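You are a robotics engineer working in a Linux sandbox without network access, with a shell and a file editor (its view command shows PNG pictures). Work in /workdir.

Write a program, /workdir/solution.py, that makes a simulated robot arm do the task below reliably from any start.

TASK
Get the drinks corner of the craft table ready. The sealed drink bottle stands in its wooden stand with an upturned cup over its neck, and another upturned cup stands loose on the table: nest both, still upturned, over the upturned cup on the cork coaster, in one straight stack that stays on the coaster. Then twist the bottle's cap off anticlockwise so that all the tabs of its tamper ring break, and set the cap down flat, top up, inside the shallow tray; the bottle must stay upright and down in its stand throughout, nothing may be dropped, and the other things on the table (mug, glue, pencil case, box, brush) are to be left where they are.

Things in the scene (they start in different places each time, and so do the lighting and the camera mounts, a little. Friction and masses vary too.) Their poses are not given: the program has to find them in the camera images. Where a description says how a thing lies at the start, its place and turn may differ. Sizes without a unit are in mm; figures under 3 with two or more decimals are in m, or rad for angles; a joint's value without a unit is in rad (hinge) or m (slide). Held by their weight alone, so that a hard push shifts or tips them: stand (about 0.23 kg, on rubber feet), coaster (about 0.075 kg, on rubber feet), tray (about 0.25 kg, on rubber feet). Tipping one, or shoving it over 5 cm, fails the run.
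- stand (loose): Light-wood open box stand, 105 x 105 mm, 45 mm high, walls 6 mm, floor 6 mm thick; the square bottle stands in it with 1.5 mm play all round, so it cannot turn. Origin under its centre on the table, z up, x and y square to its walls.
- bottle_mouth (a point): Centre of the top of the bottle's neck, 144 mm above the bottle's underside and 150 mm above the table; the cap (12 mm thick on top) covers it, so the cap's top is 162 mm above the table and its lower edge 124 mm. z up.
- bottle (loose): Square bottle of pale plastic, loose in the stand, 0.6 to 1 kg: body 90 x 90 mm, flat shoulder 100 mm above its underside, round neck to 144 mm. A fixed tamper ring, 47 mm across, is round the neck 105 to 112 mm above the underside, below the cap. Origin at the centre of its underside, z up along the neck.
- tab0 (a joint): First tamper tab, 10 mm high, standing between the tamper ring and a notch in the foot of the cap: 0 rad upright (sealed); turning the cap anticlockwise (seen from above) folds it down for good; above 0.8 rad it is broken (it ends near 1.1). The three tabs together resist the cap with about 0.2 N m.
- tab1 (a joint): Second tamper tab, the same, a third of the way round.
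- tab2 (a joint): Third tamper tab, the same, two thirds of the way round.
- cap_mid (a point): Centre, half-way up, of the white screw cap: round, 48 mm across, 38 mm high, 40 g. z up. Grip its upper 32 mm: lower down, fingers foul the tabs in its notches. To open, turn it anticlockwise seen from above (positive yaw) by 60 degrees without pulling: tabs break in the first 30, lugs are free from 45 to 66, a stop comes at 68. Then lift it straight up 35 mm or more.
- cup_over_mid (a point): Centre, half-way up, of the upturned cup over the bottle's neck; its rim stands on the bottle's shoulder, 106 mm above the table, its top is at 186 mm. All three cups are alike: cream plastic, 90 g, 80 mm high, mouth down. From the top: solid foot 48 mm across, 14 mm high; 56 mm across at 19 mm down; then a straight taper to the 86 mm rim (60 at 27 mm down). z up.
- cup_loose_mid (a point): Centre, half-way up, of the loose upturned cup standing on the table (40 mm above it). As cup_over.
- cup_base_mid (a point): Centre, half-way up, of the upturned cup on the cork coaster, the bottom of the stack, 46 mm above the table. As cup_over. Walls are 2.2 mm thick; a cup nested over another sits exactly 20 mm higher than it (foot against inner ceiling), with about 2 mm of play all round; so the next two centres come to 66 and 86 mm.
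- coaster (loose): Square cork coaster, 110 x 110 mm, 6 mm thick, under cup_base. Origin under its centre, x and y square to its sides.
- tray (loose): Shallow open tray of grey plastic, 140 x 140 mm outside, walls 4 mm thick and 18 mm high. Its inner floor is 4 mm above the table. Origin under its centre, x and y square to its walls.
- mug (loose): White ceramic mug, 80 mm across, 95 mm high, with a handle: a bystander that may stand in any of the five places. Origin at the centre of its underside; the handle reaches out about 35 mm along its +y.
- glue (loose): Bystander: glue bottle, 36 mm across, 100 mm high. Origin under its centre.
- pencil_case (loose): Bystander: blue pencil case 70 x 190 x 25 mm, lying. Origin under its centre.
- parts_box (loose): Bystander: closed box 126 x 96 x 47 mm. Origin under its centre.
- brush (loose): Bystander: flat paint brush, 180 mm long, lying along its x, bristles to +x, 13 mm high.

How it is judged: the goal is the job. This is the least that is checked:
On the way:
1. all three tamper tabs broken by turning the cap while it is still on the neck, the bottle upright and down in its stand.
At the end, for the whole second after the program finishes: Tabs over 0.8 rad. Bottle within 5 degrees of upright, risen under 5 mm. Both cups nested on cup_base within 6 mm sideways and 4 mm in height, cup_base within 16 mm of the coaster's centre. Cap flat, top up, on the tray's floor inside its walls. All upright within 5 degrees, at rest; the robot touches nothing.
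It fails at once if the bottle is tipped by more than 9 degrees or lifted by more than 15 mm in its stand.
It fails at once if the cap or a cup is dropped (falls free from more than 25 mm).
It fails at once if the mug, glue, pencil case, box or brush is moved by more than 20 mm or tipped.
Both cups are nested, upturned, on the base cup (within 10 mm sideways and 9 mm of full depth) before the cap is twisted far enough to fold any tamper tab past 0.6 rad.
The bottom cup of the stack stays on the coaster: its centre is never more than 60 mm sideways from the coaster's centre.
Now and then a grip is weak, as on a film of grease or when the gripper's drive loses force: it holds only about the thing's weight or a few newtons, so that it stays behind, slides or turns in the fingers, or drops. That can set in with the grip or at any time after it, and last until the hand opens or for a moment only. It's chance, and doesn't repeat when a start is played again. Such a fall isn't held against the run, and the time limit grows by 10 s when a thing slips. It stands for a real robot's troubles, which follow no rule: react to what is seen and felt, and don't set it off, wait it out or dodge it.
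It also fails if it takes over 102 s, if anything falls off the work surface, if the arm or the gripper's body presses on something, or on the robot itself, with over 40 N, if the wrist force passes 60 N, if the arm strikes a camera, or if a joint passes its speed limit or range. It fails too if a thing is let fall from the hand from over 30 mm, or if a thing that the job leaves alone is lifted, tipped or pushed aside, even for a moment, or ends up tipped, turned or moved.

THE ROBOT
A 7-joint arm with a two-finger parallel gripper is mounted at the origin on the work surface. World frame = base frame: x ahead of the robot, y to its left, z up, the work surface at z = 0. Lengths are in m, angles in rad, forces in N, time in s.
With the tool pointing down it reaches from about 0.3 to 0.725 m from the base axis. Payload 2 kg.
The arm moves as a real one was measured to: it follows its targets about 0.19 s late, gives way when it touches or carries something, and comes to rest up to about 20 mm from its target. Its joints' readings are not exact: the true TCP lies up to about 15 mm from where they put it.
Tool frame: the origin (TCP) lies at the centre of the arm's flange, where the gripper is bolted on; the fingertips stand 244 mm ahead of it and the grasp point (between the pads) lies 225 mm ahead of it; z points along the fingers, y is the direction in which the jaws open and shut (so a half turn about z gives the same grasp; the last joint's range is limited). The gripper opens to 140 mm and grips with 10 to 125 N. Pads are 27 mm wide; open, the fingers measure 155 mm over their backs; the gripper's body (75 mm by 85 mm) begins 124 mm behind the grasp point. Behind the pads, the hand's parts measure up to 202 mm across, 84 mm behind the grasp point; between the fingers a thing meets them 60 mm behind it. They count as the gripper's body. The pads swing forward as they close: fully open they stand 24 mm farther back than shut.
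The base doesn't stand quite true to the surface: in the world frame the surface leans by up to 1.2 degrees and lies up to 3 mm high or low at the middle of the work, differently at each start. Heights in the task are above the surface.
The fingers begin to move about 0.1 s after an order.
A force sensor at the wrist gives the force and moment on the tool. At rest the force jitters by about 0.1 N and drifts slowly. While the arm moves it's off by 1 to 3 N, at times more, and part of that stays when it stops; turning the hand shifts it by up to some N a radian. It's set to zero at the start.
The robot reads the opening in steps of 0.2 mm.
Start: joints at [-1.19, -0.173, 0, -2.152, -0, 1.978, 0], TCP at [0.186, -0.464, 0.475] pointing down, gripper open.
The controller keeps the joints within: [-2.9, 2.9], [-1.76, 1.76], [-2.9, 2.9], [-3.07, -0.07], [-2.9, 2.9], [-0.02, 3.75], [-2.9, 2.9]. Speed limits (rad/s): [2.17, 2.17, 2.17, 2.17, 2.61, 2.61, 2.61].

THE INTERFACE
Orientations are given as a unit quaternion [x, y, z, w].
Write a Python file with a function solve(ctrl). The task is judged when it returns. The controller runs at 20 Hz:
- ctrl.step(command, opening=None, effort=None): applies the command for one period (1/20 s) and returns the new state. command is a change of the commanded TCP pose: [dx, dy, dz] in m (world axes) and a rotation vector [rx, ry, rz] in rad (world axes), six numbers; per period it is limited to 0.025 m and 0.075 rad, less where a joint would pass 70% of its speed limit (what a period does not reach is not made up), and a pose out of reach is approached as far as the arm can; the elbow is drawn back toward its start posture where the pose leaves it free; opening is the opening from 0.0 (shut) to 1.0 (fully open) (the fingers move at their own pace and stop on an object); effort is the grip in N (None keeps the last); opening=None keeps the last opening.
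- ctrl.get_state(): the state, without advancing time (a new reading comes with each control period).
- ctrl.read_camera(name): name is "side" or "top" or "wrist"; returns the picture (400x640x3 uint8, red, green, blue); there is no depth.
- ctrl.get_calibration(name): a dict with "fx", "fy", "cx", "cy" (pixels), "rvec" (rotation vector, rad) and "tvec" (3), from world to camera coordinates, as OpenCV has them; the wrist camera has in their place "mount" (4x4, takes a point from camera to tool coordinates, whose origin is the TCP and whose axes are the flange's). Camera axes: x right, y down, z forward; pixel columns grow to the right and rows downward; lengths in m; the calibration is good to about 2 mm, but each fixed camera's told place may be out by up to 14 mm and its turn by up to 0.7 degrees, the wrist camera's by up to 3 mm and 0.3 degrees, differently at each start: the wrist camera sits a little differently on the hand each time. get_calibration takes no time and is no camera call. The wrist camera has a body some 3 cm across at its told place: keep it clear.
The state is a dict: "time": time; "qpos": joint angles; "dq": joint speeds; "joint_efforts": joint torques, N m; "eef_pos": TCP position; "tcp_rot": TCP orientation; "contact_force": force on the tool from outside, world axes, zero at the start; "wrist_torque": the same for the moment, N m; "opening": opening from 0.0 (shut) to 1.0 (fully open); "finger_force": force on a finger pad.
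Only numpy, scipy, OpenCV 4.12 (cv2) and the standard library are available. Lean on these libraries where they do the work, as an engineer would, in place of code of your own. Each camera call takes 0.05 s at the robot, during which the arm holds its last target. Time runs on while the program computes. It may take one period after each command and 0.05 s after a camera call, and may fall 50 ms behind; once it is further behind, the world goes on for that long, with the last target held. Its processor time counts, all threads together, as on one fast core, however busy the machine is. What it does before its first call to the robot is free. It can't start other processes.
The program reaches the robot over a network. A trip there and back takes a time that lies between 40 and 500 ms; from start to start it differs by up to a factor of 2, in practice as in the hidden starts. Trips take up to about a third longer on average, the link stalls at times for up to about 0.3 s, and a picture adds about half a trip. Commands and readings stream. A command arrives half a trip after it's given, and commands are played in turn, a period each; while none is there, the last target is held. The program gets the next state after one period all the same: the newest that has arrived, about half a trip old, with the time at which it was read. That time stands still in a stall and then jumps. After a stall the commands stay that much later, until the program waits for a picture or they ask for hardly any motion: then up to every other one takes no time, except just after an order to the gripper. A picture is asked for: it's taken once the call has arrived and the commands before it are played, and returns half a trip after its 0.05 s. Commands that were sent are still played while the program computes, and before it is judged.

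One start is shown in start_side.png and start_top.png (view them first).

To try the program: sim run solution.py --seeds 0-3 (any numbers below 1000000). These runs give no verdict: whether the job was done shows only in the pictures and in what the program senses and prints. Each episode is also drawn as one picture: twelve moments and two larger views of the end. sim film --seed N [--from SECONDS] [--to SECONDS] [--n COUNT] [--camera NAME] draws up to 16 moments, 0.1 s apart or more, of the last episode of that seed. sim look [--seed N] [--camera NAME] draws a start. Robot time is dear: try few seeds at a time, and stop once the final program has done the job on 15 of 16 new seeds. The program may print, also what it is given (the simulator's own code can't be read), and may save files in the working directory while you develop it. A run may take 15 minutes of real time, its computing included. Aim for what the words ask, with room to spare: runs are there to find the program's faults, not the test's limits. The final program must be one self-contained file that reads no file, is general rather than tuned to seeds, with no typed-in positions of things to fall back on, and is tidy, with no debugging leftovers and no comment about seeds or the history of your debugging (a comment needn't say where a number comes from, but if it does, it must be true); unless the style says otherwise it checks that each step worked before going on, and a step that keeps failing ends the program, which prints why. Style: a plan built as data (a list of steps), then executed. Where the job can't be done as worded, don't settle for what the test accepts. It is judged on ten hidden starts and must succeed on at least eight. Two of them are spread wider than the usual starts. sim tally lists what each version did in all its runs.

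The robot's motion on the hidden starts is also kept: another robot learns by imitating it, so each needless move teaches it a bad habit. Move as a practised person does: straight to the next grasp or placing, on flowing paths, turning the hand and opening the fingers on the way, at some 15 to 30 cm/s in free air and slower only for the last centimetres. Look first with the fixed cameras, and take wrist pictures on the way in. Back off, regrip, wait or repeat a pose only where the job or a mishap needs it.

View /workdir/start_side.png

View /workdir/start_top.png

```bash
cd /workdir; ls -la; sim --help; for c in run film look tally; do sim $c --help; done; nproc; python3 -c "import sys,numpy,scipy,cv2;print(sys.version,numpy.__version__,scipy.__version__,cv2.__version__)"
```

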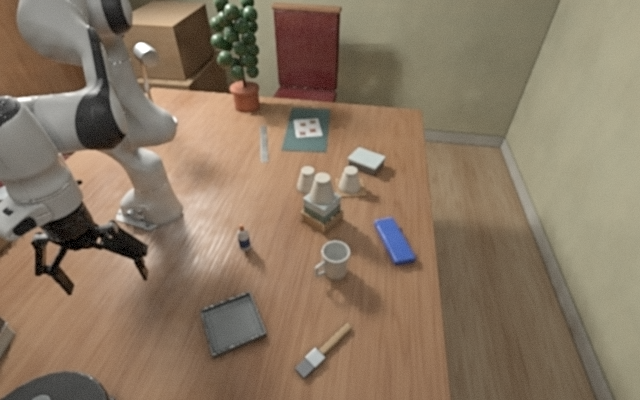

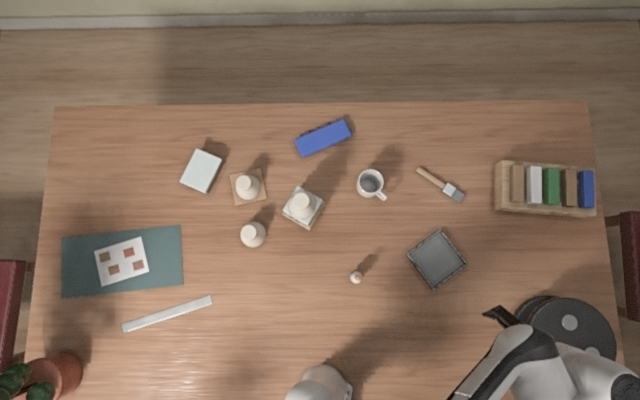

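```text
total 664
drwxr-xr-x  3 agent agent   4096 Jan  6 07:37 .
drwxr-xr-x 23 root  root    4096 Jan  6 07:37 ..
drwxr-xr-x  2 agent agent   4096 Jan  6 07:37 pics
-rw-r--r--  1 agent agent 356805 Jan  1  1970 start_side.png
-rw-r--r--  1 agent agent 306146 Jan  1  1970 start_top.png
usage: sim [-h] {run,look,film,tally} ...

positional arguments:
  {run,look,film,tally}

options:
  -h, --help            show this help message and exit
usage: sim run [-h] [--seeds SEEDS] [--film] program

positional arguments:
  program

options:
  -h, --help     show this help message and exit
  --seeds SEEDS
  --film
usage: sim film [-h] [--seed SEED] [--from START] [--to STOP] [--n N]
                [--camera CAMERA]

options:
  -h, --help       show this help message and exit
  --seed SEED
  --from START
  --to STOP
  --n N
  --camera CAMERA
usage: sim look [-h] [--seed SEED] [--camera CAMERA]

options:
  -h, --help       show this help message and exit
  --seed SEED
  --camera CAMERA
usage: sim tally [-h] [program]

positional arguments:
  program

options:
  -h, --help  show this help message and exit
4
3.13.15 (main, Aug  5 2026, 12:25:43) [GCC 15.3.0] 2.3.5 1.16.1 4.12.0
```

```bash
cd /workdir; ls pics; time sim look --seed 1; sim look --seed 1 --camera wrist; sim look --seed 2 --camera top; ls -la pics; python3 -c "import matplotlib" 
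```

```text
picture: /workdir/pics/look_1.png
picture: /workdir/pics/look_2.png
picture: /workdir/pics/look_3.png
total 1012
drwxr-xr-x 2 agent agent   4096 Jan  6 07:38 .
drwxr-xr-x 3 agent agent   4096 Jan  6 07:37 ..
-rw-r--r-- 1 agent agent 354356 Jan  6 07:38 look_1.png
-rw-r--r-- 1 agent agent 359551 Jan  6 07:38 look_2.png
-rw-r--r-- 1 agent agent 309528 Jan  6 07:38 look_3.png

real	0m2.341s
user	0m0.024s
sys	0m0.004s
Traceback (most recent call last):
  File "<string>", line 1, in <module>
    import matplotlib
ModuleNotFoundError: No module named 'matplotlib'
```

View /workdir/pics/look_1.png

View /workdir/pics/look_2.png

View /workdir/pics/look_3.png

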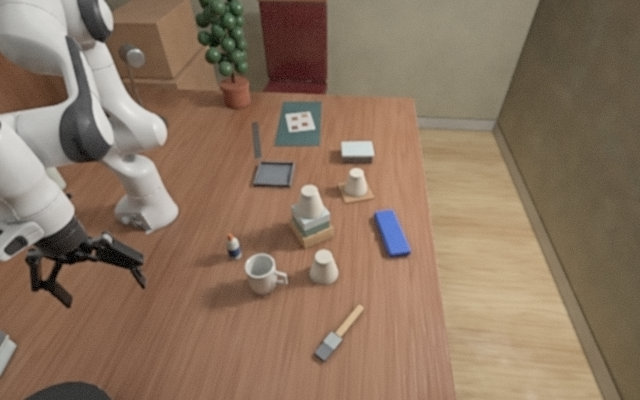

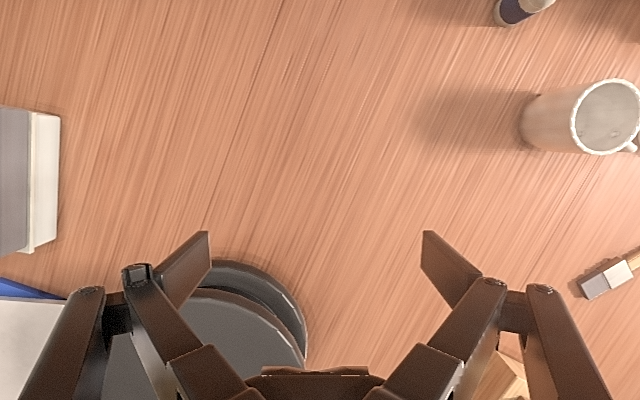

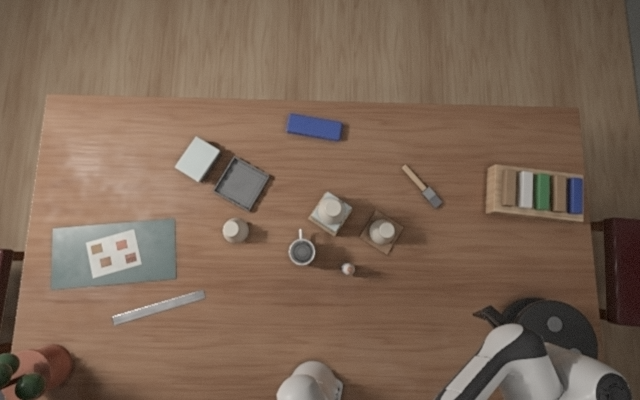

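```bash
cd /workdir; mkdir -p data dev; cat > dev/snap.py <<'E'
import numpy as np, pickle, time, hashlib
def solve(ctrl):
    d={'state':ctrl.get_state()}
    for n in ('top','side','wrist'):
        d[n]=ctrl.read_camera(n); d[n+'_cal']=ctrl.get_calibration(n)
        print(n,ctrl.get_state()['time'],d[n+'_cal'])
    print(d['state'])
    import os
    k=len(os.listdir('/workdir/data'))
    pickle.dump(d,open('/workdir/data/snap_%s.pkl'%hashlib.md5(d['top'].tobytes()).hexdigest()[:6],'wb'))
    print(hashlib.md5(d['top'].tobytes()).hexdigest()[:6])
E
time sim run dev/snap.py --seeds 0-1; ls data pics
```

```text
seed 0: ran (1.92 s)
  peaks (forces smoothed over 0.04 s; joint_speed as a share of its limit): {'wrist_N': 0.07, 'joint_speed': 0.0}
  printed:
    top 0.1417 {'fx': 373.82875107177284, 'fy': 373.82875107177284, 'cx': 319.1919678489784, 'cy': 197.00887931318087, 'rvec': array([ 2.12185391, -2.15127918,  0.15659547]), 'tvec': array([-0.00385756,  0.60048194,  1.16532528])}
    side 0.3667 {'fx': 362.1670241000037, 'fy': 362.1670241000037, 'cx': 321.1565701936444, 'cy': 200.98627587796676, 'rvec': array([ 2.29024604,  0.16368371, -0.07016874]), 'tvec': array([-0.57608288,  0.02234641,  1.27798704])}
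    wrist 0.5833 {'fx': 318.7897984027807, 'fy': 318.7897984027807, 'cx': 315.9268255041432, 'cy': 203.62813254712955, 'mount': array([[ 1.04247074e-03,  9.73244083e-01,  2.29771339e-01,
            -7.60277524e-02],
           [-9.99999450e-01,  1.04084470e-03,  1.28276311e-04,
             1.72370392e-03],
           [-1.14312119e-04, -2.29771346e-01,  9.73244633e-01,
             1.96133751e-02],
           [ 0.00000000e+00,  0.00000000e+00,  0.00000000e+00,
             1.00000000e+00]])}
    {'time': 0.0, 'qpos': array([-1.19000756e+00, -1.70581314e-01,  1.47873816e-05, -2.15258862e+00,
           -6.59461645e-08,  1.97839786e+00,  1.45104525e-05]), 'dq': array([-3.64813985e-03, -1.48090648e-03, -3.35764875e-03, -6.82973275e-05,
            1.83426686e-03,  6.45019257e-03,  4.57697626e-04]), 'joint_efforts': array([ -0.12210461, -25.9464846 ,  -0.29694776,  24.25369273,
             0.64737476,   2.65645625,  -0.02686503]), 'eef_pos': array([ 0.18592232, -0.46440488,  0.47326577]), 'tcp_rot': array([ 0.82814505, -0.56051094, -0.00149531, -0.00101048]), 'contact_force': array([0., 0., 0.]), 'wrist_torque': array([-0.00152784, -0.00098826, -0.00229811]), 'finger_force': 0.0, 'opening': 0.9999428571428571}
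    e956e6
seed 1: ran (2.02 s)
  peaks (forces smoothed over 0.04 s; joint_speed as a share of its limit): {'wrist_N': 0.08, 'joint_speed': 0.0}
  printed:
    top 0.1833 {'fx': 373.82875107177284, 'fy': 373.82875107177284, 'cx': 319.1919678489784, 'cy': 197.00887931318087, 'rvec': array([ 2.11948149, -2.16311242,  0.15230499]), 'tvec': array([0.02521571, 0.58734887, 1.18509579])}
    side 0.4083 {'fx': 362.1670241000037, 'fy': 362.1670241000037, 'cx': 321.1565701936444, 'cy': 200.98627587796676, 'rvec': array([ 2.32112843,  0.11204424, -0.10514631]), 'tvec': array([-0.57936601,  0.04798848,  1.2820263 ])}
    wrist 0.6417 {'fx': 318.7897984027807, 'fy': 318.7897984027807, 'cx': 315.9268255041432, 'cy': 203.62813254712955, 'mount': array([[ 1.04247074e-03,  9.73244083e-01,  2.29771339e-01,
            -7.60276083e-02],
           [-9.99999450e-01,  1.04084470e-03,  1.28276311e-04,
             1.72240138e-03],
           [-1.14312119e-04, -2.29771346e-01,  9.73244633e-01,
             1.96127911e-02],
           [ 0.00000000e+00,  0.00000000e+00,  0.00000000e+00,
             1.00000000e+00]])}
    {'time': 0.0, 'qpos': array([-1.18999848e+00, -1.70587582e-01,  1.71833374e-06, -2.15260401e+00,
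            2.40801165e-06,  1.97842275e+00, -3.90553095e-06]), 'dq': array([-0.00292617,  0.00011763,  0.00411932,  0.00323756,  0.00236141,
            0.00273546,  0.00150663]), 'joint_efforts': array([  0.3960744 , -26.07350138,   0.3095731 ,  24.24749499,
             0.68509148,   2.65074578,  -0.02885238]), 'eef_pos': array([ 0.18592002, -0.46440466,  0.47326382]), 'tcp_rot': array([ 0.82814889, -0.5605053 , -0.00148751, -0.00100794]), 'contact_force': array([0., 0., 0.]), 'wrist_torque': array([ 0.0022678 , -0.00518863,  0.00153511]), 'finger_force': 0.0, 'opening': 0.9999428571428571}
    5d4c7e
2 run
data:
snap_5d4c7e.pkl
snap_e956e6.pkl

pics:
look_1.png
look_2.png
look_3.png

real	0m4.191s
user	0m0.023s
sys	0m0.004s
```

```bash
cd /workdir; mv data/snap_e956e6.pkl data/s0.pkl; mv data/snap_5d4c7e.pkl data/s1.pkl
cat > dev/snap.py <<'E'
import numpy as np, pickle
def solve(ctrl):
    d={'state':ctrl.get_state()}
    for n in ('top','side','wrist'):
        d[n]=ctrl.read_camera(n); d[n+'_cal']=ctrl.get_calibration(n)
    print(ctrl.get_state()['time'], d['wrist_cal']['mount'][:3,3])
    pickle.dump(d,open('/workdir/data/last.pkl','wb'))
E
for s in $(seq 2 19); do sim run dev/snap.py --seeds $s | sed -n 4p; mv data/last.pkl data/s$s.pkl; done
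cat > dev/mont.py <<'E'
import pickle,cv2,numpy as np
for cam,box in (('top',(80,330,150,510)),('side',(120,390,140,500))):
  ims=[]
  for s in range(20):
    d=pickle.load(open(f'/workdir/data/s{s}.pkl','rb'))
    im=d[cam][box[0]:box[1],box[2]:box[3],::-1].copy(); cv2.putText(im,str(s),(5,20),0,.6,(0,255,0),2); ims.append(im)
  cv2.imwrite(f'/workdir/pics/m_{cam}.png',np.vstack([np.hstack(ims[i:i+5]) for i in range(0,20,5)]))
E
python3 dev/mont.py
```

View /workdir/pics/m_top.png

View /workdir/pics/m_side.png

```text
    0.6 [-0.07602724  0.00171861  0.01961104]
    0.5667 [-0.07602723  0.0017221   0.01961317]
    0.75 [-0.07602786  0.00172316  0.01961287]
    0.775 [-0.07602724  0.00171936  0.0196115 ]
    0.7167 [-0.07602744  0.00172249  0.0196131 ]
    0.7417 [-0.07602726  0.00172243  0.01961333]
    0.8667 [-0.07602676  0.00171832  0.01961159]
    0.4417 [-0.07602912  0.00172068  0.01960948]
    0.7333 [-0.07602809  0.00172287  0.01961235]
    0.8 [-0.07602729  0.00171891  0.01961114]
    0.5333 [-0.07602712  0.00172114  0.01961275]
    0.7167 [-0.07602877  0.00171949  0.01960928]
    0.6667 [-0.07602807  0.00172165  0.01961163]
    0.5167 [-0.07602565  0.00172138  0.01961513]
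    0.7 [-0.07602691  0.00171971  0.01961221]
    0.7583 [-0.07602703  0.00171813  0.01961108]
    0.4917 [-0.07602707  0.00171931  0.01961172]
    0.7417 [-0.07602816  0.0017187   0.01960971]
```

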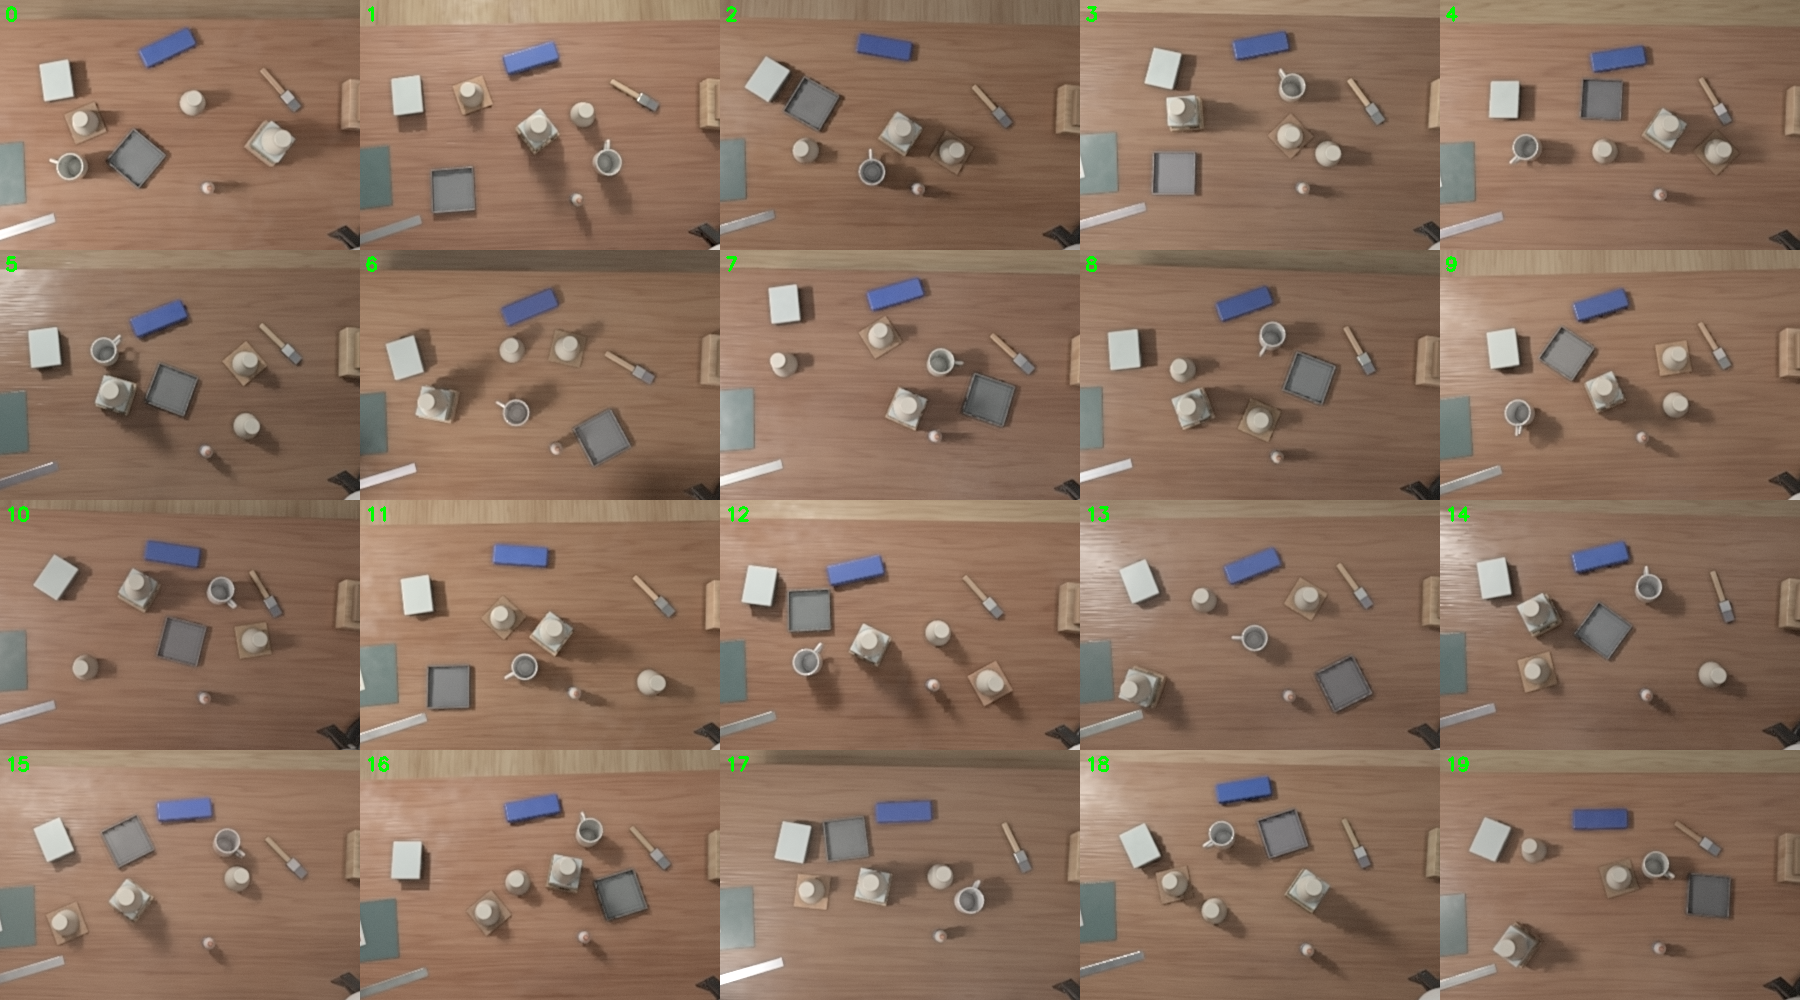

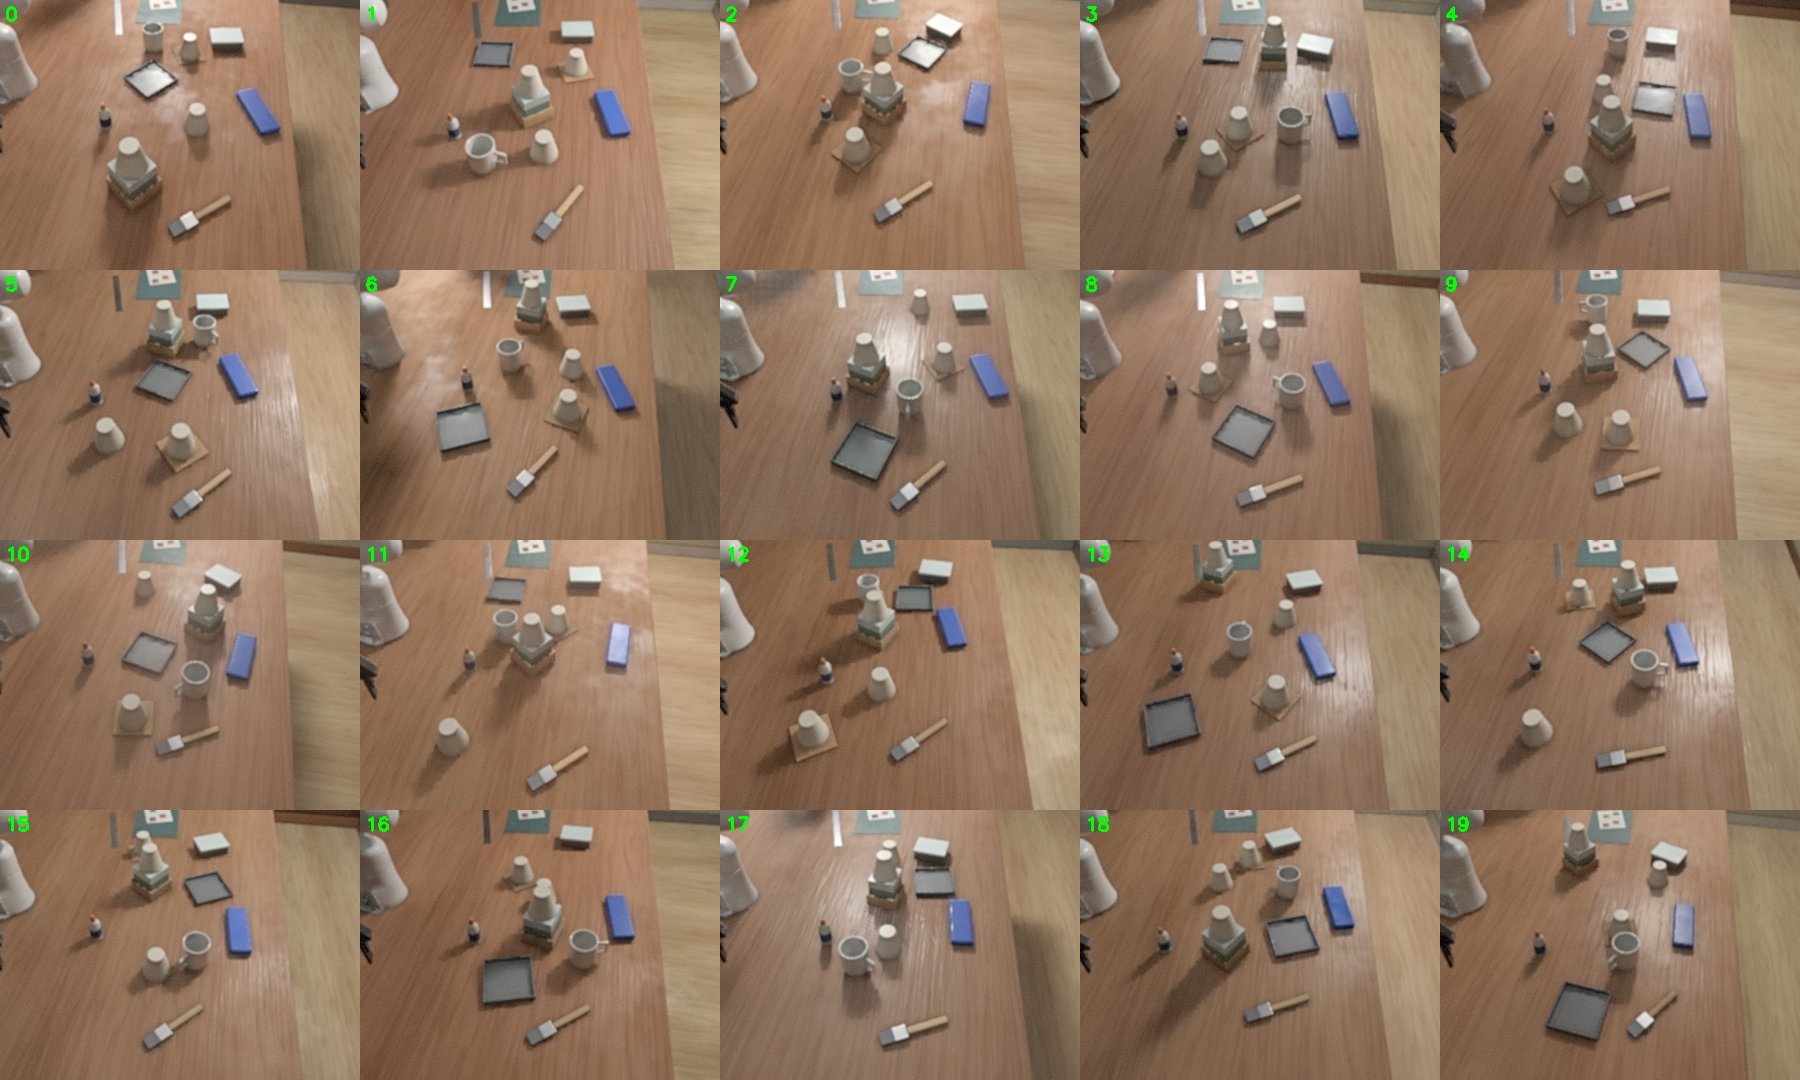

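```bash
cd /workdir; cat > dev/rect.py <<'E'
import pickle,cv2,numpy as np
def rect(im,cal,z,res=0.002,x0=0.2,x1=0.85,y0=-0.5,y1=0.5):
    xs=np.arange(x1,x0,-res); ys=np.arange(y1,y0,-res)
    X,Y=np.meshgrid(xs,ys,indexing='ij'); P=np.stack([X,Y,np.full_like(X,z)],-1)
    R=cv2.Rodrigues(cal['rvec'])[0]; C=P@R.T+cal['tvec']
    u=cal['fx']*C[...,0]/C[...,2]+cal['cx']; v=cal['fy']*C[...,1]/C[...,2]+cal['cy']
    return cv2.remap(im,u.astype('f4'),v.astype('f4'),cv2.INTER_CUBIC)
rows=[]
for s in (0,5,10,19):
    d=pickle.load(open(f'/workdir/data/s{s}.pkl','rb'))
    for n in ('top','side'):
        R=cv2.Rodrigues(d[n+'_cal']['rvec'])[0]; print(n,-R.T@d[n+'_cal']['tvec'])
    r=rect(d['top'],d['top_cal'],0.0,0.0016)
    f=np.log(r.astype('f4')+4)
    a=(f[...,0]-f[...,2]); b=f[...,1]-0.5*(f[...,0]+f[...,2])
    g=lambda x,lo,hi:cv2.cvtColor(np.clip((x-lo)/(hi-lo)*255,0,255).astype('u1'),cv2.COLOR_GRAY2BGR)
    rows.append(np.hstack([r[...,::-1],g(a,-.1,.9),g(b,-.1,.1)]))
cv2.imwrite('/workdir/pics/r.png',np.vstack(rows))
E
python3 dev/rect.py
```

View /workdir/pics/r.png

```text
top [ 0.41303842 -0.02151944  1.2439906 ]
side [ 0.70103581 -0.85199785  0.86502612]
top [ 0.3997732  -0.00625441  1.24531745]
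side [ 0.67948337 -0.8481958   0.88173536]
top [ 0.44404182 -0.02081004  1.27138571]
side [ 0.7295736  -0.82350505  0.90945901]
top [ 0.41268133 -0.01246381  1.2530142 ]
side [ 0.69116203 -0.84959977  0.8924433 ]
```

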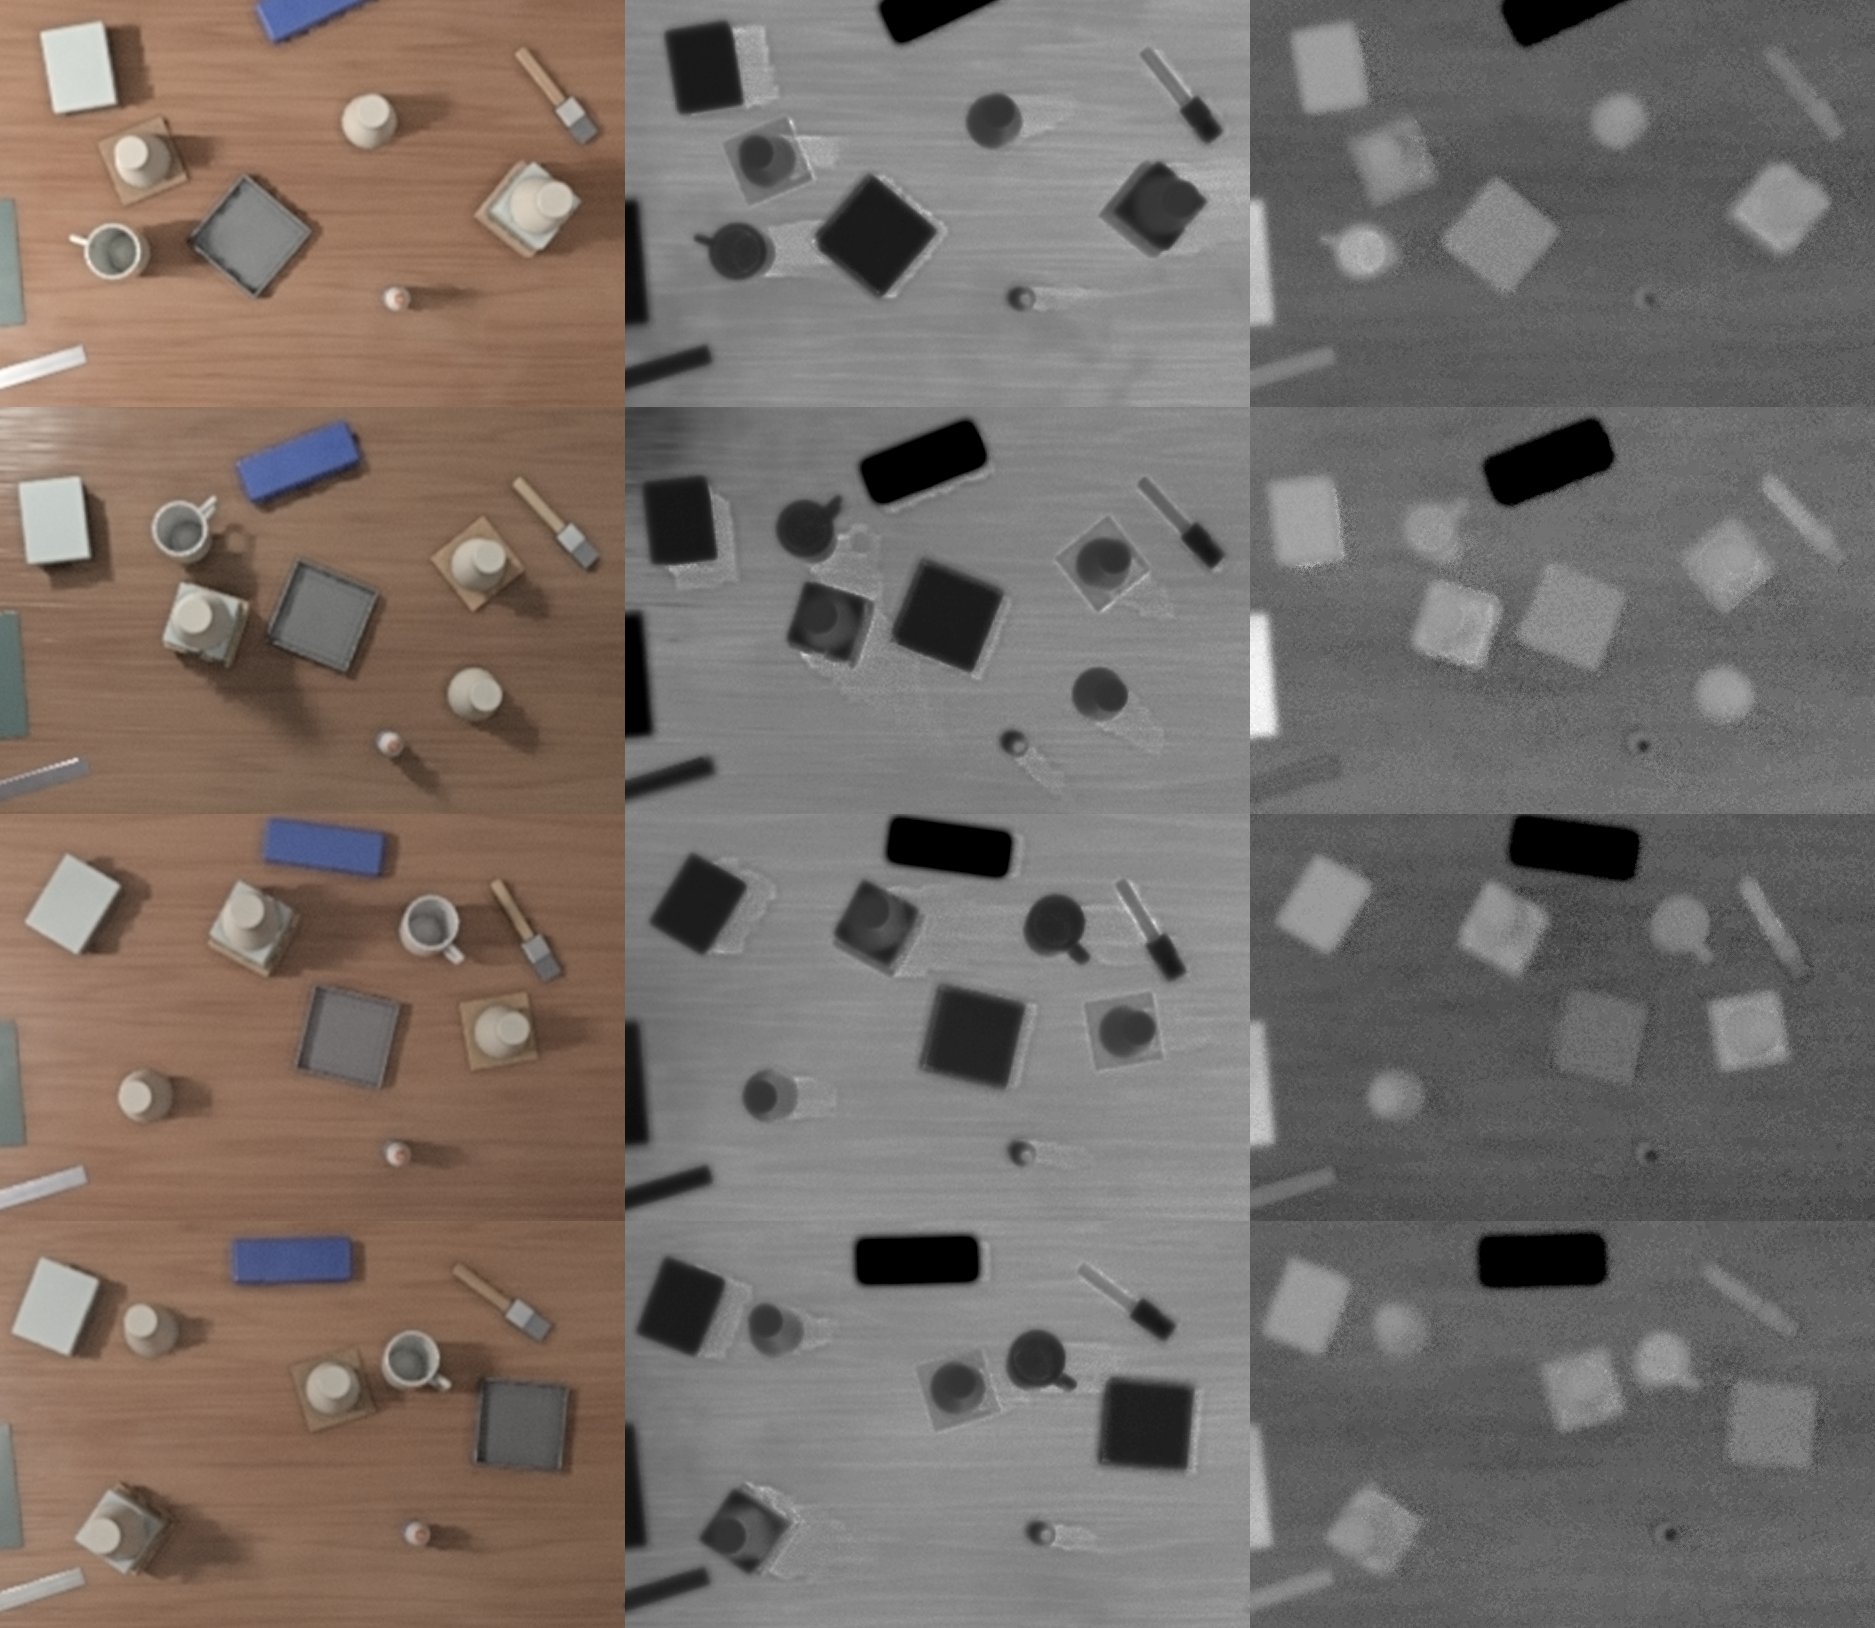

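```bash
cd /workdir; cat > dev/top.py <<'E'
import numpy as np, cv2
from scipy.ndimage import maximum_filter
from scipy.optimize import linear_sum_assignment
class Camera:
    def __init__(s,cal,R,t): s.f=np.array([cal['fx'],cal['fy']]); s.c=np.array([cal['cx'],cal['cy']]); s.R=R; s.pos=t
    @classmethod
    def fixed(c,cal):
        R=cv2.Rodrigues(np.asarray(cal['rvec'],float))[0].T
        return c(cal,R,-R@cal['tvec'])
    def project(s,P):
        C=(P-s.pos)@s.R
        return C[...,:2]/C[...,2:]*s.f+s.c
CELL=0.003
AREA=(0.12,0.92,-0.62,0.62)
class Overhead:
    def __init__(s,img,cam):
        s.cam=cam
        s.xs=np.arange(AREA[0],AREA[1],CELL); s.ys=np.arange(AREA[2],AREA[3],CELL)
        r,g,b=cv2.split(np.log(cv2.GaussianBlur(img.astype('f4'),(0,0),0.7)+4))
        f=cv2.merge([(r+g+b)/3,b-r,cv2.GaussianBlur(g-(r+b)/2,(0,0),0.8)])
        flat=s.warp(f,0)
        table=np.median(flat[30:-50:3,50:-50:3].reshape(-1,3),axis=0)
        s.f=((f-table)/np.array([1,-table[1],0.04])).astype('f4')
        s.table=table
        s.cache={}
    def warp(s,f,z):
        c=s.cam
        K=np.array([[c.f[0],0,c.c[0]],[0,c.f[1],c.c[1]],[0,0,1]])
        H=K@c.R.T@np.column_stack([[0,CELL,0],[CELL,0,0],np.array([AREA[0],AREA[2],z])-c.pos])
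        return cv2.warpPerspective(f,H,(len(s.ys),len(s.xs)),flags=cv2.INTER_LINEAR|cv2.WARP_INVERSE_MAP,borderMode=cv2.BORDER_REPLICATE)
    def plane(s,z):
        if z not in s.cache: s.cache[z]=cv2.split(s.warp(s.f,z))
        return s.cache[z]
PAD=40
def shifted(a):
    p=cv2.copyMakeBorder(a,PAD,PAD,PAD,PAD,cv2.BORDER_REPLICATE)
    def at(o):
        i,j=np.rint(o/CELL).astype(int)+PAD
        return p[i:i+a.shape[0],j:j+a.shape[1]]
    return at
def circle(r,n=16):
    a=np.arange(n)*2*np.pi/n; u=np.column_stack([np.cos(a),np.sin(a)]); return r*u,u
def square(side,yaw):
    a=yaw+np.repeat(np.arange(4),4)*np.pi/2; u=np.column_stack([np.cos(a),np.sin(a)])
    t=np.tile([-.8,-.45,.45,.8],4)[:,None]
    return side/2*(u+t*u[:,::-1]*[-1,1]),u
def edge(a,outline,full,gap=0.005):
    at=shifted(a); tot=np.zeros_like(a)
    for p,u in zip(*outline): tot+=np.clip(at(p-gap*u)-at(p+gap*u),-full,full)
    return tot/(full*len(outline[0]))
def sq_edge(a,side,full,gap=0.006):
    return np.max([edge(a,square(side,y),full,gap) for y in np.arange(9)*np.pi/18],axis=0)
def disc(a,r):
    n=int(r/CELL); k=cv2.getStructuringElement(cv2.MORPH_ELLIPSE,(2*n+1,2*n+1)).astype('f4')
    return cv2.filter2D(a,-1,k/k.sum())
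def within(a,lo,hi,soft):
    return np.clip(np.minimum(a-lo,hi-a)/soft+1,0,1)
def scores(o):
    def foot(z):
        L,P,G=o.plane(z)
        return edge(L,circle(.024),.08,.004)*disc(within(P,.45,.85,.15)*within(L,.15,2,.15),.018)
    S={}
    L0,P0,G0=o.plane(0.003)
    rim=edge(P0,circle(.043),.2)
    cork=sq_edge(G0,.11,.35)
    f=foot(.083); f=cv2.dilate(f,np.ones((3,3)))
    S['loose']=(f+rim+edge(G0,circle(.043),.35))/3
    S['base']=(f+rim+cork)/3
    L,P,G=o.plane(.106)
    S['bottle']=(cv2.dilate(foot(.186),np.ones((3,3)))+2*sq_edge(P,.09,.3))/3
    L,P,G=o.plane(.012)
    S['tray']=sq_edge(P,.14,.5,.008)*disc(within(P,.75,1.25,.2)*within(L,-1,.3,.2),.06)
    L,P,G=o.plane(.095)
    S['mug']=(edge(P,circle(.04),.3)+edge(-L,circle(.031),.15))/2*disc(within(P,.75,1.25,.2),.03)
    L,P,G=o.plane(.06)
    S['glue']=(edge(P,circle(.018),.3,.007)+edge(-o.plane(.09)[2],circle(.008,8),.6,.006))/2
    return S
if __name__=='__main__':
    import pickle,time,sys
    for s in range(20):
        d=pickle.load(open(f'/workdir/data/s{s}.pkl','rb'))
        t=time.time(); o=Overhead(d['top'],Camera.fixed(d['top_cal'])); S=scores(o); t=time.time()-t
        print(s,'%.2fs'%t,o.table.round(2))
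        for k,m in S.items():
            m=m.copy(); out=''
            for _ in range(3):
                i,j=np.unravel_index(m.argmax(),m.shape); out+=' | %.3f %6.3f  %.2f'%(o.xs[i],o.ys[j],m[i,j]); cv2.circle(m,(int(j),int(i)),20,-1,-1)
            print('   %-7s'%k,out)
E
python3 dev/top.py
```

```text
0 0.07s [ 4.85 -0.45 -0.03]
   loose    | 0.657 -0.092  0.94 | 0.591  0.277  0.75 | 0.450  0.322  0.71
   base     | 0.594  0.274  0.95 | 0.654 -0.089  0.66 | 0.513 -0.326  0.56
   bottle   | 0.510 -0.329  0.88 | 0.576  0.241  0.79 | 0.726  0.346  0.56
   tray     | 0.468  0.097  1.00 | 0.459  0.535  0.57 | 0.396  0.532  0.49
   mug      | 0.447  0.295  0.97 | 0.462  0.139  0.36 | 0.513  0.106  0.32
   glue     | 0.375 -0.131  0.81 | 0.882 -0.068  0.73 | 0.816  0.073  0.72
1 0.07s [ 4.83 -0.44 -0.03]
   loose    | 0.603 -0.167  0.98 | 0.675  0.217  0.74 | 0.435 -0.245  0.63
   base     | 0.678  0.217  0.94 | 0.606 -0.164  0.70 | 0.546 -0.011  0.54
   bottle   | 0.546 -0.011  0.90 | 0.651  0.190  0.67 | 0.678  0.397  0.57
   tray     | 0.357  0.274  1.00 | 0.435  0.544  0.57 | 0.375  0.541  0.52
   mug      | 0.438 -0.224  0.97 | 0.327  0.565  0.42 | 0.216 -0.593  0.40
   glue     | 0.321 -0.131  0.80 | 0.819 -0.071  0.66 | 0.774  0.091  0.65
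2 0.06s [ 4.66 -0.47 -0.02]
   loose    | 0.495  0.271  0.86 | 0.501 -0.218  0.75 | 0.426  0.046  0.59
   base     | 0.501 -0.221  0.82 | 0.495  0.277  0.69 | 0.558 -0.035  0.53
   bottle   | 0.549 -0.047  0.88 | 0.486 -0.203  0.69 | 0.735  0.370  0.54
   tray     | 0.657  0.259  1.00 | 0.459  0.535  0.56 | 0.393  0.529  0.52
   mug      | 0.426  0.040  0.99 | 0.240 -0.620  0.41 | 0.624  0.289  0.36
   glue     | 0.372 -0.107  0.87 | 0.873  0.085  0.68 | 0.843 -0.077  0.65
3 0.06s [ 4.78 -0.39 -0.02]
   loose    | 0.465 -0.254  0.94 | 0.522 -0.125  0.79 | 0.693 -0.137  0.54
   base     | 0.519 -0.122  0.70 | 0.459 -0.254  0.67 | 0.591  0.235  0.53
   bottle   | 0.582  0.223  0.96 | 0.498 -0.107  0.56 | 0.678 -0.122  0.56
   tray     | 0.384  0.256  1.00 | 0.444  0.514  0.55 | 0.381  0.508  0.51
   mug      | 0.669 -0.125  0.91 | 0.345  0.505  0.31 | 0.357  0.277  0.31
   glue     | 0.348 -0.167  0.82 | 0.819  0.061  0.65 | 0.852 -0.089  0.64
4 0.06s [ 4.77 -0.42 -0.02]
   loose    | 0.483  0.031  0.89 | 0.489 -0.353  0.75 | 0.495  0.298  0.66
   base     | 0.486 -0.350  0.94 | 0.483  0.034  0.65 | 0.573 -0.176  0.56
   bottle   | 0.552 -0.164  0.90 | 0.474 -0.314  0.62 | 0.663  0.346  0.59
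   tray     | 0.660  0.037  0.98 | 0.438  0.526  0.54 | 0.378  0.523  0.49
   mug      | 0.489  0.274  0.98 | 0.678  0.073  0.35 | 0.612  0.076  0.34
   glue     | 0.345 -0.152  0.93 | 0.813 -0.098  0.70 | 0.795  0.061  0.70
5 0.06s [ 4.67 -0.4  -0.01]
   loose    | 0.390 -0.260  0.91 | 0.603 -0.260  0.69 | 0.657  0.211  0.64
   base     | 0.600 -0.263  0.91 | 0.396 -0.257  0.65 | 0.657  0.211  0.55
   bottle   | 0.501  0.163  0.97 | 0.579 -0.242  0.66 | 0.642  0.187  0.57
   tray     | 0.513 -0.017  1.00 | 0.450  0.526  0.48 | 0.384  0.520  0.40
   mug      | 0.636  0.196  0.97 | 0.555  0.007  0.38 | 0.342  0.547  0.35
   glue     | 0.315 -0.119  0.95 | 0.774 -0.059  0.75 | 0.729  0.103  0.58
6 0.06s [ 4.79 -0.44 -0.01]
   loose    | 0.660  0.046  0.86 | 0.669 -0.137  0.58 | 0.462  0.322  0.51
   base     | 0.672 -0.143  0.85 | 0.666  0.046  0.68 | 0.453  0.568  0.50
   bottle   | 0.477  0.277  0.94 | 0.654 -0.134  0.60 | 0.633  0.382  0.57
   tray     | 0.375 -0.254  1.00 | 0.438  0.523  0.57 | 0.378  0.526  0.53
   mug      | 0.450  0.022  0.87 | 0.333  0.541  0.40 | 0.468  0.523  0.35
   glue     | 0.342 -0.104  0.82 | 0.783  0.070  0.66 | 0.804 -0.098  0.63
7 0.06s [ 4.81 -0.39 -0.03]
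   loose    | 0.597  0.376  0.94 | 0.711  0.049  0.75 | 0.627 -0.158  0.64
   base     | 0.708  0.049  0.91 | 0.597  0.376  0.72 | 0.459 -0.053  0.63
   bottle   | 0.459 -0.047  0.90 | 0.669  0.046  0.71 | 0.582  0.331  0.61
   tray     | 0.498 -0.314  1.00 | 0.444  0.523  0.49 | 0.381  0.520  0.43
   mug      | 0.606 -0.146  0.98 | 0.237 -0.617  0.33 | 0.465 -0.257  0.30
   glue     | 0.375 -0.137  0.73 | 0.858 -0.083  0.71 | 0.834  0.082  0.67
8 0.06s [ 4.69 -0.42 -0.02]
   loose    | 0.585  0.202  0.96 | 0.417 -0.044  0.65 | 0.717 -0.104  0.63
   base     | 0.423 -0.062  0.95 | 0.585  0.205  0.69 | 0.465  0.157  0.56
   bottle   | 0.459  0.157  0.94 | 0.423 -0.062  0.63 | 0.654  0.373  0.55
   tray     | 0.564 -0.227  1.00 | 0.447  0.520  0.56 | 0.387  0.517  0.48
   mug      | 0.693 -0.092  0.98 | 0.537 -0.167  0.36 | 0.612 -0.194  0.32
   glue     | 0.312 -0.119  0.78 | 0.795  0.079  0.72 | 0.852 -0.065  0.62
9 0.06s [ 4.75 -0.44 -0.02]
   loose    | 0.486 -0.218  0.92 | 0.642 -0.230  0.71 | 0.474  0.313  0.64
   base     | 0.645 -0.224  0.88 | 0.489 -0.215  0.69 | 0.543  0.028  0.60
   bottle   | 0.531  0.019  0.91 | 0.627 -0.197  0.68 | 0.693  0.340  0.59
   tray     | 0.672  0.145  0.94 | 0.459  0.532  0.55 | 0.399  0.529  0.51
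   mug      | 0.471  0.289  0.98 | 0.354  0.553  0.38 | 0.702  0.145  0.35
   glue     | 0.381 -0.101  0.85 | 0.819  0.100  0.65 | 0.861 -0.041  0.64
10 0.06s [ 4.7  -0.44 -0.03]
   loose    | 0.399  0.268  0.94 | 0.675 -0.185  0.62 | 0.498 -0.311  0.62
   base     | 0.501 -0.299  0.94 | 0.399  0.271  0.68 | 0.657  0.103  0.56
   bottle   | 0.657  0.088  0.89 | 0.498 -0.275  0.67 | 0.702  0.337  0.55
   tray     | 0.495 -0.056  0.98 | 0.444  0.532  0.53 | 0.384  0.529  0.49
   mug      | 0.657 -0.173  0.98 | 0.462 -0.011  0.35 | 0.357  0.454  0.35
   glue     | 0.315 -0.131  0.86 | 0.810  0.058  0.69 | 0.786 -0.104  0.63
11 0.06s [ 4.81 -0.46 -0.01]
   loose    | 0.369 -0.389  0.78 | 0.588  0.112  0.71 | 0.420  0.031  0.64
   base     | 0.588  0.106  0.89 | 0.369 -0.389  0.63 | 0.531 -0.068  0.59
   bottle   | 0.525 -0.062  0.89 | 0.567  0.094  0.73 | 0.666  0.373  0.59
   tray     | 0.354  0.280  1.00 | 0.426  0.520  0.54 | 0.366  0.523  0.49
   mug      | 0.417  0.028  0.98 | 0.390  0.301  0.40 | 0.324  0.526  0.38
   glue     | 0.336 -0.131  0.92 | 0.813  0.118  0.66 | 0.804 -0.032  0.66
12 0.06s [ 4.76 -0.45 -0.03]
   loose    | 0.549 -0.167  0.95 | 0.384 -0.332  0.86 | 0.450  0.271  0.62
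   base     | 0.384 -0.332  0.74 | 0.552 -0.167  0.68 | 0.501  0.058  0.57
   bottle   | 0.504  0.061  0.92 | 0.381 -0.296  0.71 | 0.702  0.403  0.55
   tray     | 0.621  0.268  0.99 | 0.450  0.532  0.55 | 0.390  0.529  0.50
   mug      | 0.447  0.253  0.98 | 0.228 -0.605  0.39 | 0.642  0.286  0.37
   glue     | 0.372 -0.140  0.84 | 0.753  0.022  0.70 | 0.738  0.196  0.62
13 0.06s [ 4.7  -0.4  -0.02]
   loose    | 0.666  0.166  0.96 | 0.672 -0.191  0.74 | 0.534 -0.008  0.60
   base     | 0.666 -0.185  0.96 | 0.669  0.169  0.68 | 0.375  0.379  0.52
   bottle   | 0.375  0.352  0.96 | 0.642 -0.173  0.66 | 0.642  0.142  0.53
   tray     | 0.381 -0.299  0.99 | 0.456  0.538  0.57 | 0.396  0.535  0.51
   mug      | 0.525 -0.005  0.98 | 0.351  0.562  0.38 | 0.489  0.475  0.33
   glue     | 0.342 -0.116  0.74 | 0.816 -0.065  0.64 | 0.651 -0.377  0.59
14 0.06s [ 4.66 -0.41 -0.02]
   loose    | 0.393 -0.347  0.94 | 0.393  0.238  0.72 | 0.687 -0.131  0.62
   base     | 0.393  0.235  0.93 | 0.399 -0.347  0.70 | 0.579  0.244  0.49
   bottle   | 0.570  0.229  0.97 | 0.387  0.214  0.65 | 0.675 -0.110  0.55
   tray     | 0.531  0.022  1.00 | 0.435  0.535  0.52 | 0.372  0.526  0.47
   mug      | 0.666 -0.122  0.98 | 0.573  0.028  0.39 | 0.465  0.538  0.38
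   glue     | 0.324 -0.125  0.95 | 0.786 -0.047  0.68 | 0.768  0.115  0.66
15 0.06s [ 4.82 -0.41 -0.02]
   loose    | 0.555 -0.212  0.97 | 0.399  0.367  0.80 | 0.504  0.157  0.58
   base     | 0.396  0.364  0.87 | 0.555 -0.215  0.70 | 0.480  0.142  0.58
   bottle   | 0.471  0.139  0.96 | 0.390  0.328  0.74 | 0.669  0.394  0.57
   tray     | 0.672  0.163  0.94 | 0.441  0.535  0.57 | 0.378  0.529  0.53
   mug      | 0.660 -0.167  0.83 | 0.468  0.538  0.33 | 0.339  0.538  0.33
   glue     | 0.339 -0.113  0.91 | 0.798 -0.107  0.66 | 0.786  0.049  0.60
16 0.06s [ 4.79 -0.46 -0.03]
   loose    | 0.558  0.046  0.98 | 0.459  0.148  0.77 | 0.732 -0.209  0.69
   base     | 0.456  0.145  0.88 | 0.561  0.046  0.69 | 0.582 -0.122  0.59
   bottle   | 0.576 -0.110  0.93 | 0.447  0.130  0.78 | 0.645  0.388  0.56
   tray     | 0.504 -0.299  0.99 | 0.438  0.514  0.55 | 0.375  0.517  0.52
   mug      | 0.708 -0.194  0.95 | 0.471  0.451  0.42 | 0.465  0.517  0.39
   glue     | 0.366 -0.167  0.92 | 0.792 -0.101  0.69 | 0.804  0.064  0.64
17 0.06s [ 4.78 -0.37 -0.02]
   loose    | 0.549 -0.143  0.93 | 0.492  0.286  0.78 | 0.534  0.097  0.52
   base     | 0.492  0.286  0.82 | 0.546 -0.149  0.68 | 0.510  0.073  0.61
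   bottle   | 0.507  0.073  0.93 | 0.483  0.253  0.57 | 0.663  0.325  0.55
   tray     | 0.675  0.175  0.99 | 0.429  0.541  0.57 | 0.369  0.535  0.40
   mug      | 0.465 -0.224  0.96 | 0.684  0.202  0.31 | 0.459  0.544  0.29
   glue     | 0.354 -0.140  0.87 | 0.765  0.064  0.61 | 0.774 -0.098  0.59
18 0.06s [ 4.74 -0.42 -0.01]
   loose    | 0.432  0.133  0.85 | 0.522  0.265  0.78 | 0.696  0.121  0.58
   base     | 0.522  0.268  0.79 | 0.435  0.136  0.70 | 0.501 -0.182  0.57
   bottle   | 0.501 -0.170  0.92 | 0.504  0.250  0.73 | 0.663  0.118  0.57
   tray     | 0.699 -0.092  1.00 | 0.447  0.529  0.54 | 0.387  0.523  0.46
   mug      | 0.672  0.109  0.98 | 0.702 -0.041  0.42 | 0.477  0.532  0.40
   glue     | 0.312 -0.170  0.87 | 0.861 -0.038  0.70 | 0.834  0.124  0.68
19 0.06s [ 4.68 -0.43 -0.02]
   loose    | 0.675  0.262  0.88 | 0.585 -0.026  0.65 | 0.624 -0.158  0.64
   base     | 0.582 -0.029  0.93 | 0.672  0.262  0.71 | 0.357  0.304  0.54
   bottle   | 0.357  0.286  0.96 | 0.561 -0.026  0.69 | 0.654  0.226  0.57
   tray     | 0.525 -0.332  0.99 | 0.393  0.535  0.48 | 0.453  0.538  0.38
   mug      | 0.612 -0.146  0.98 | 0.345  0.550  0.38 | 0.483 -0.272  0.36
   glue     | 0.354 -0.161  0.93 | 0.246 -0.596  0.72 | 0.789 -0.044  0.66
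```

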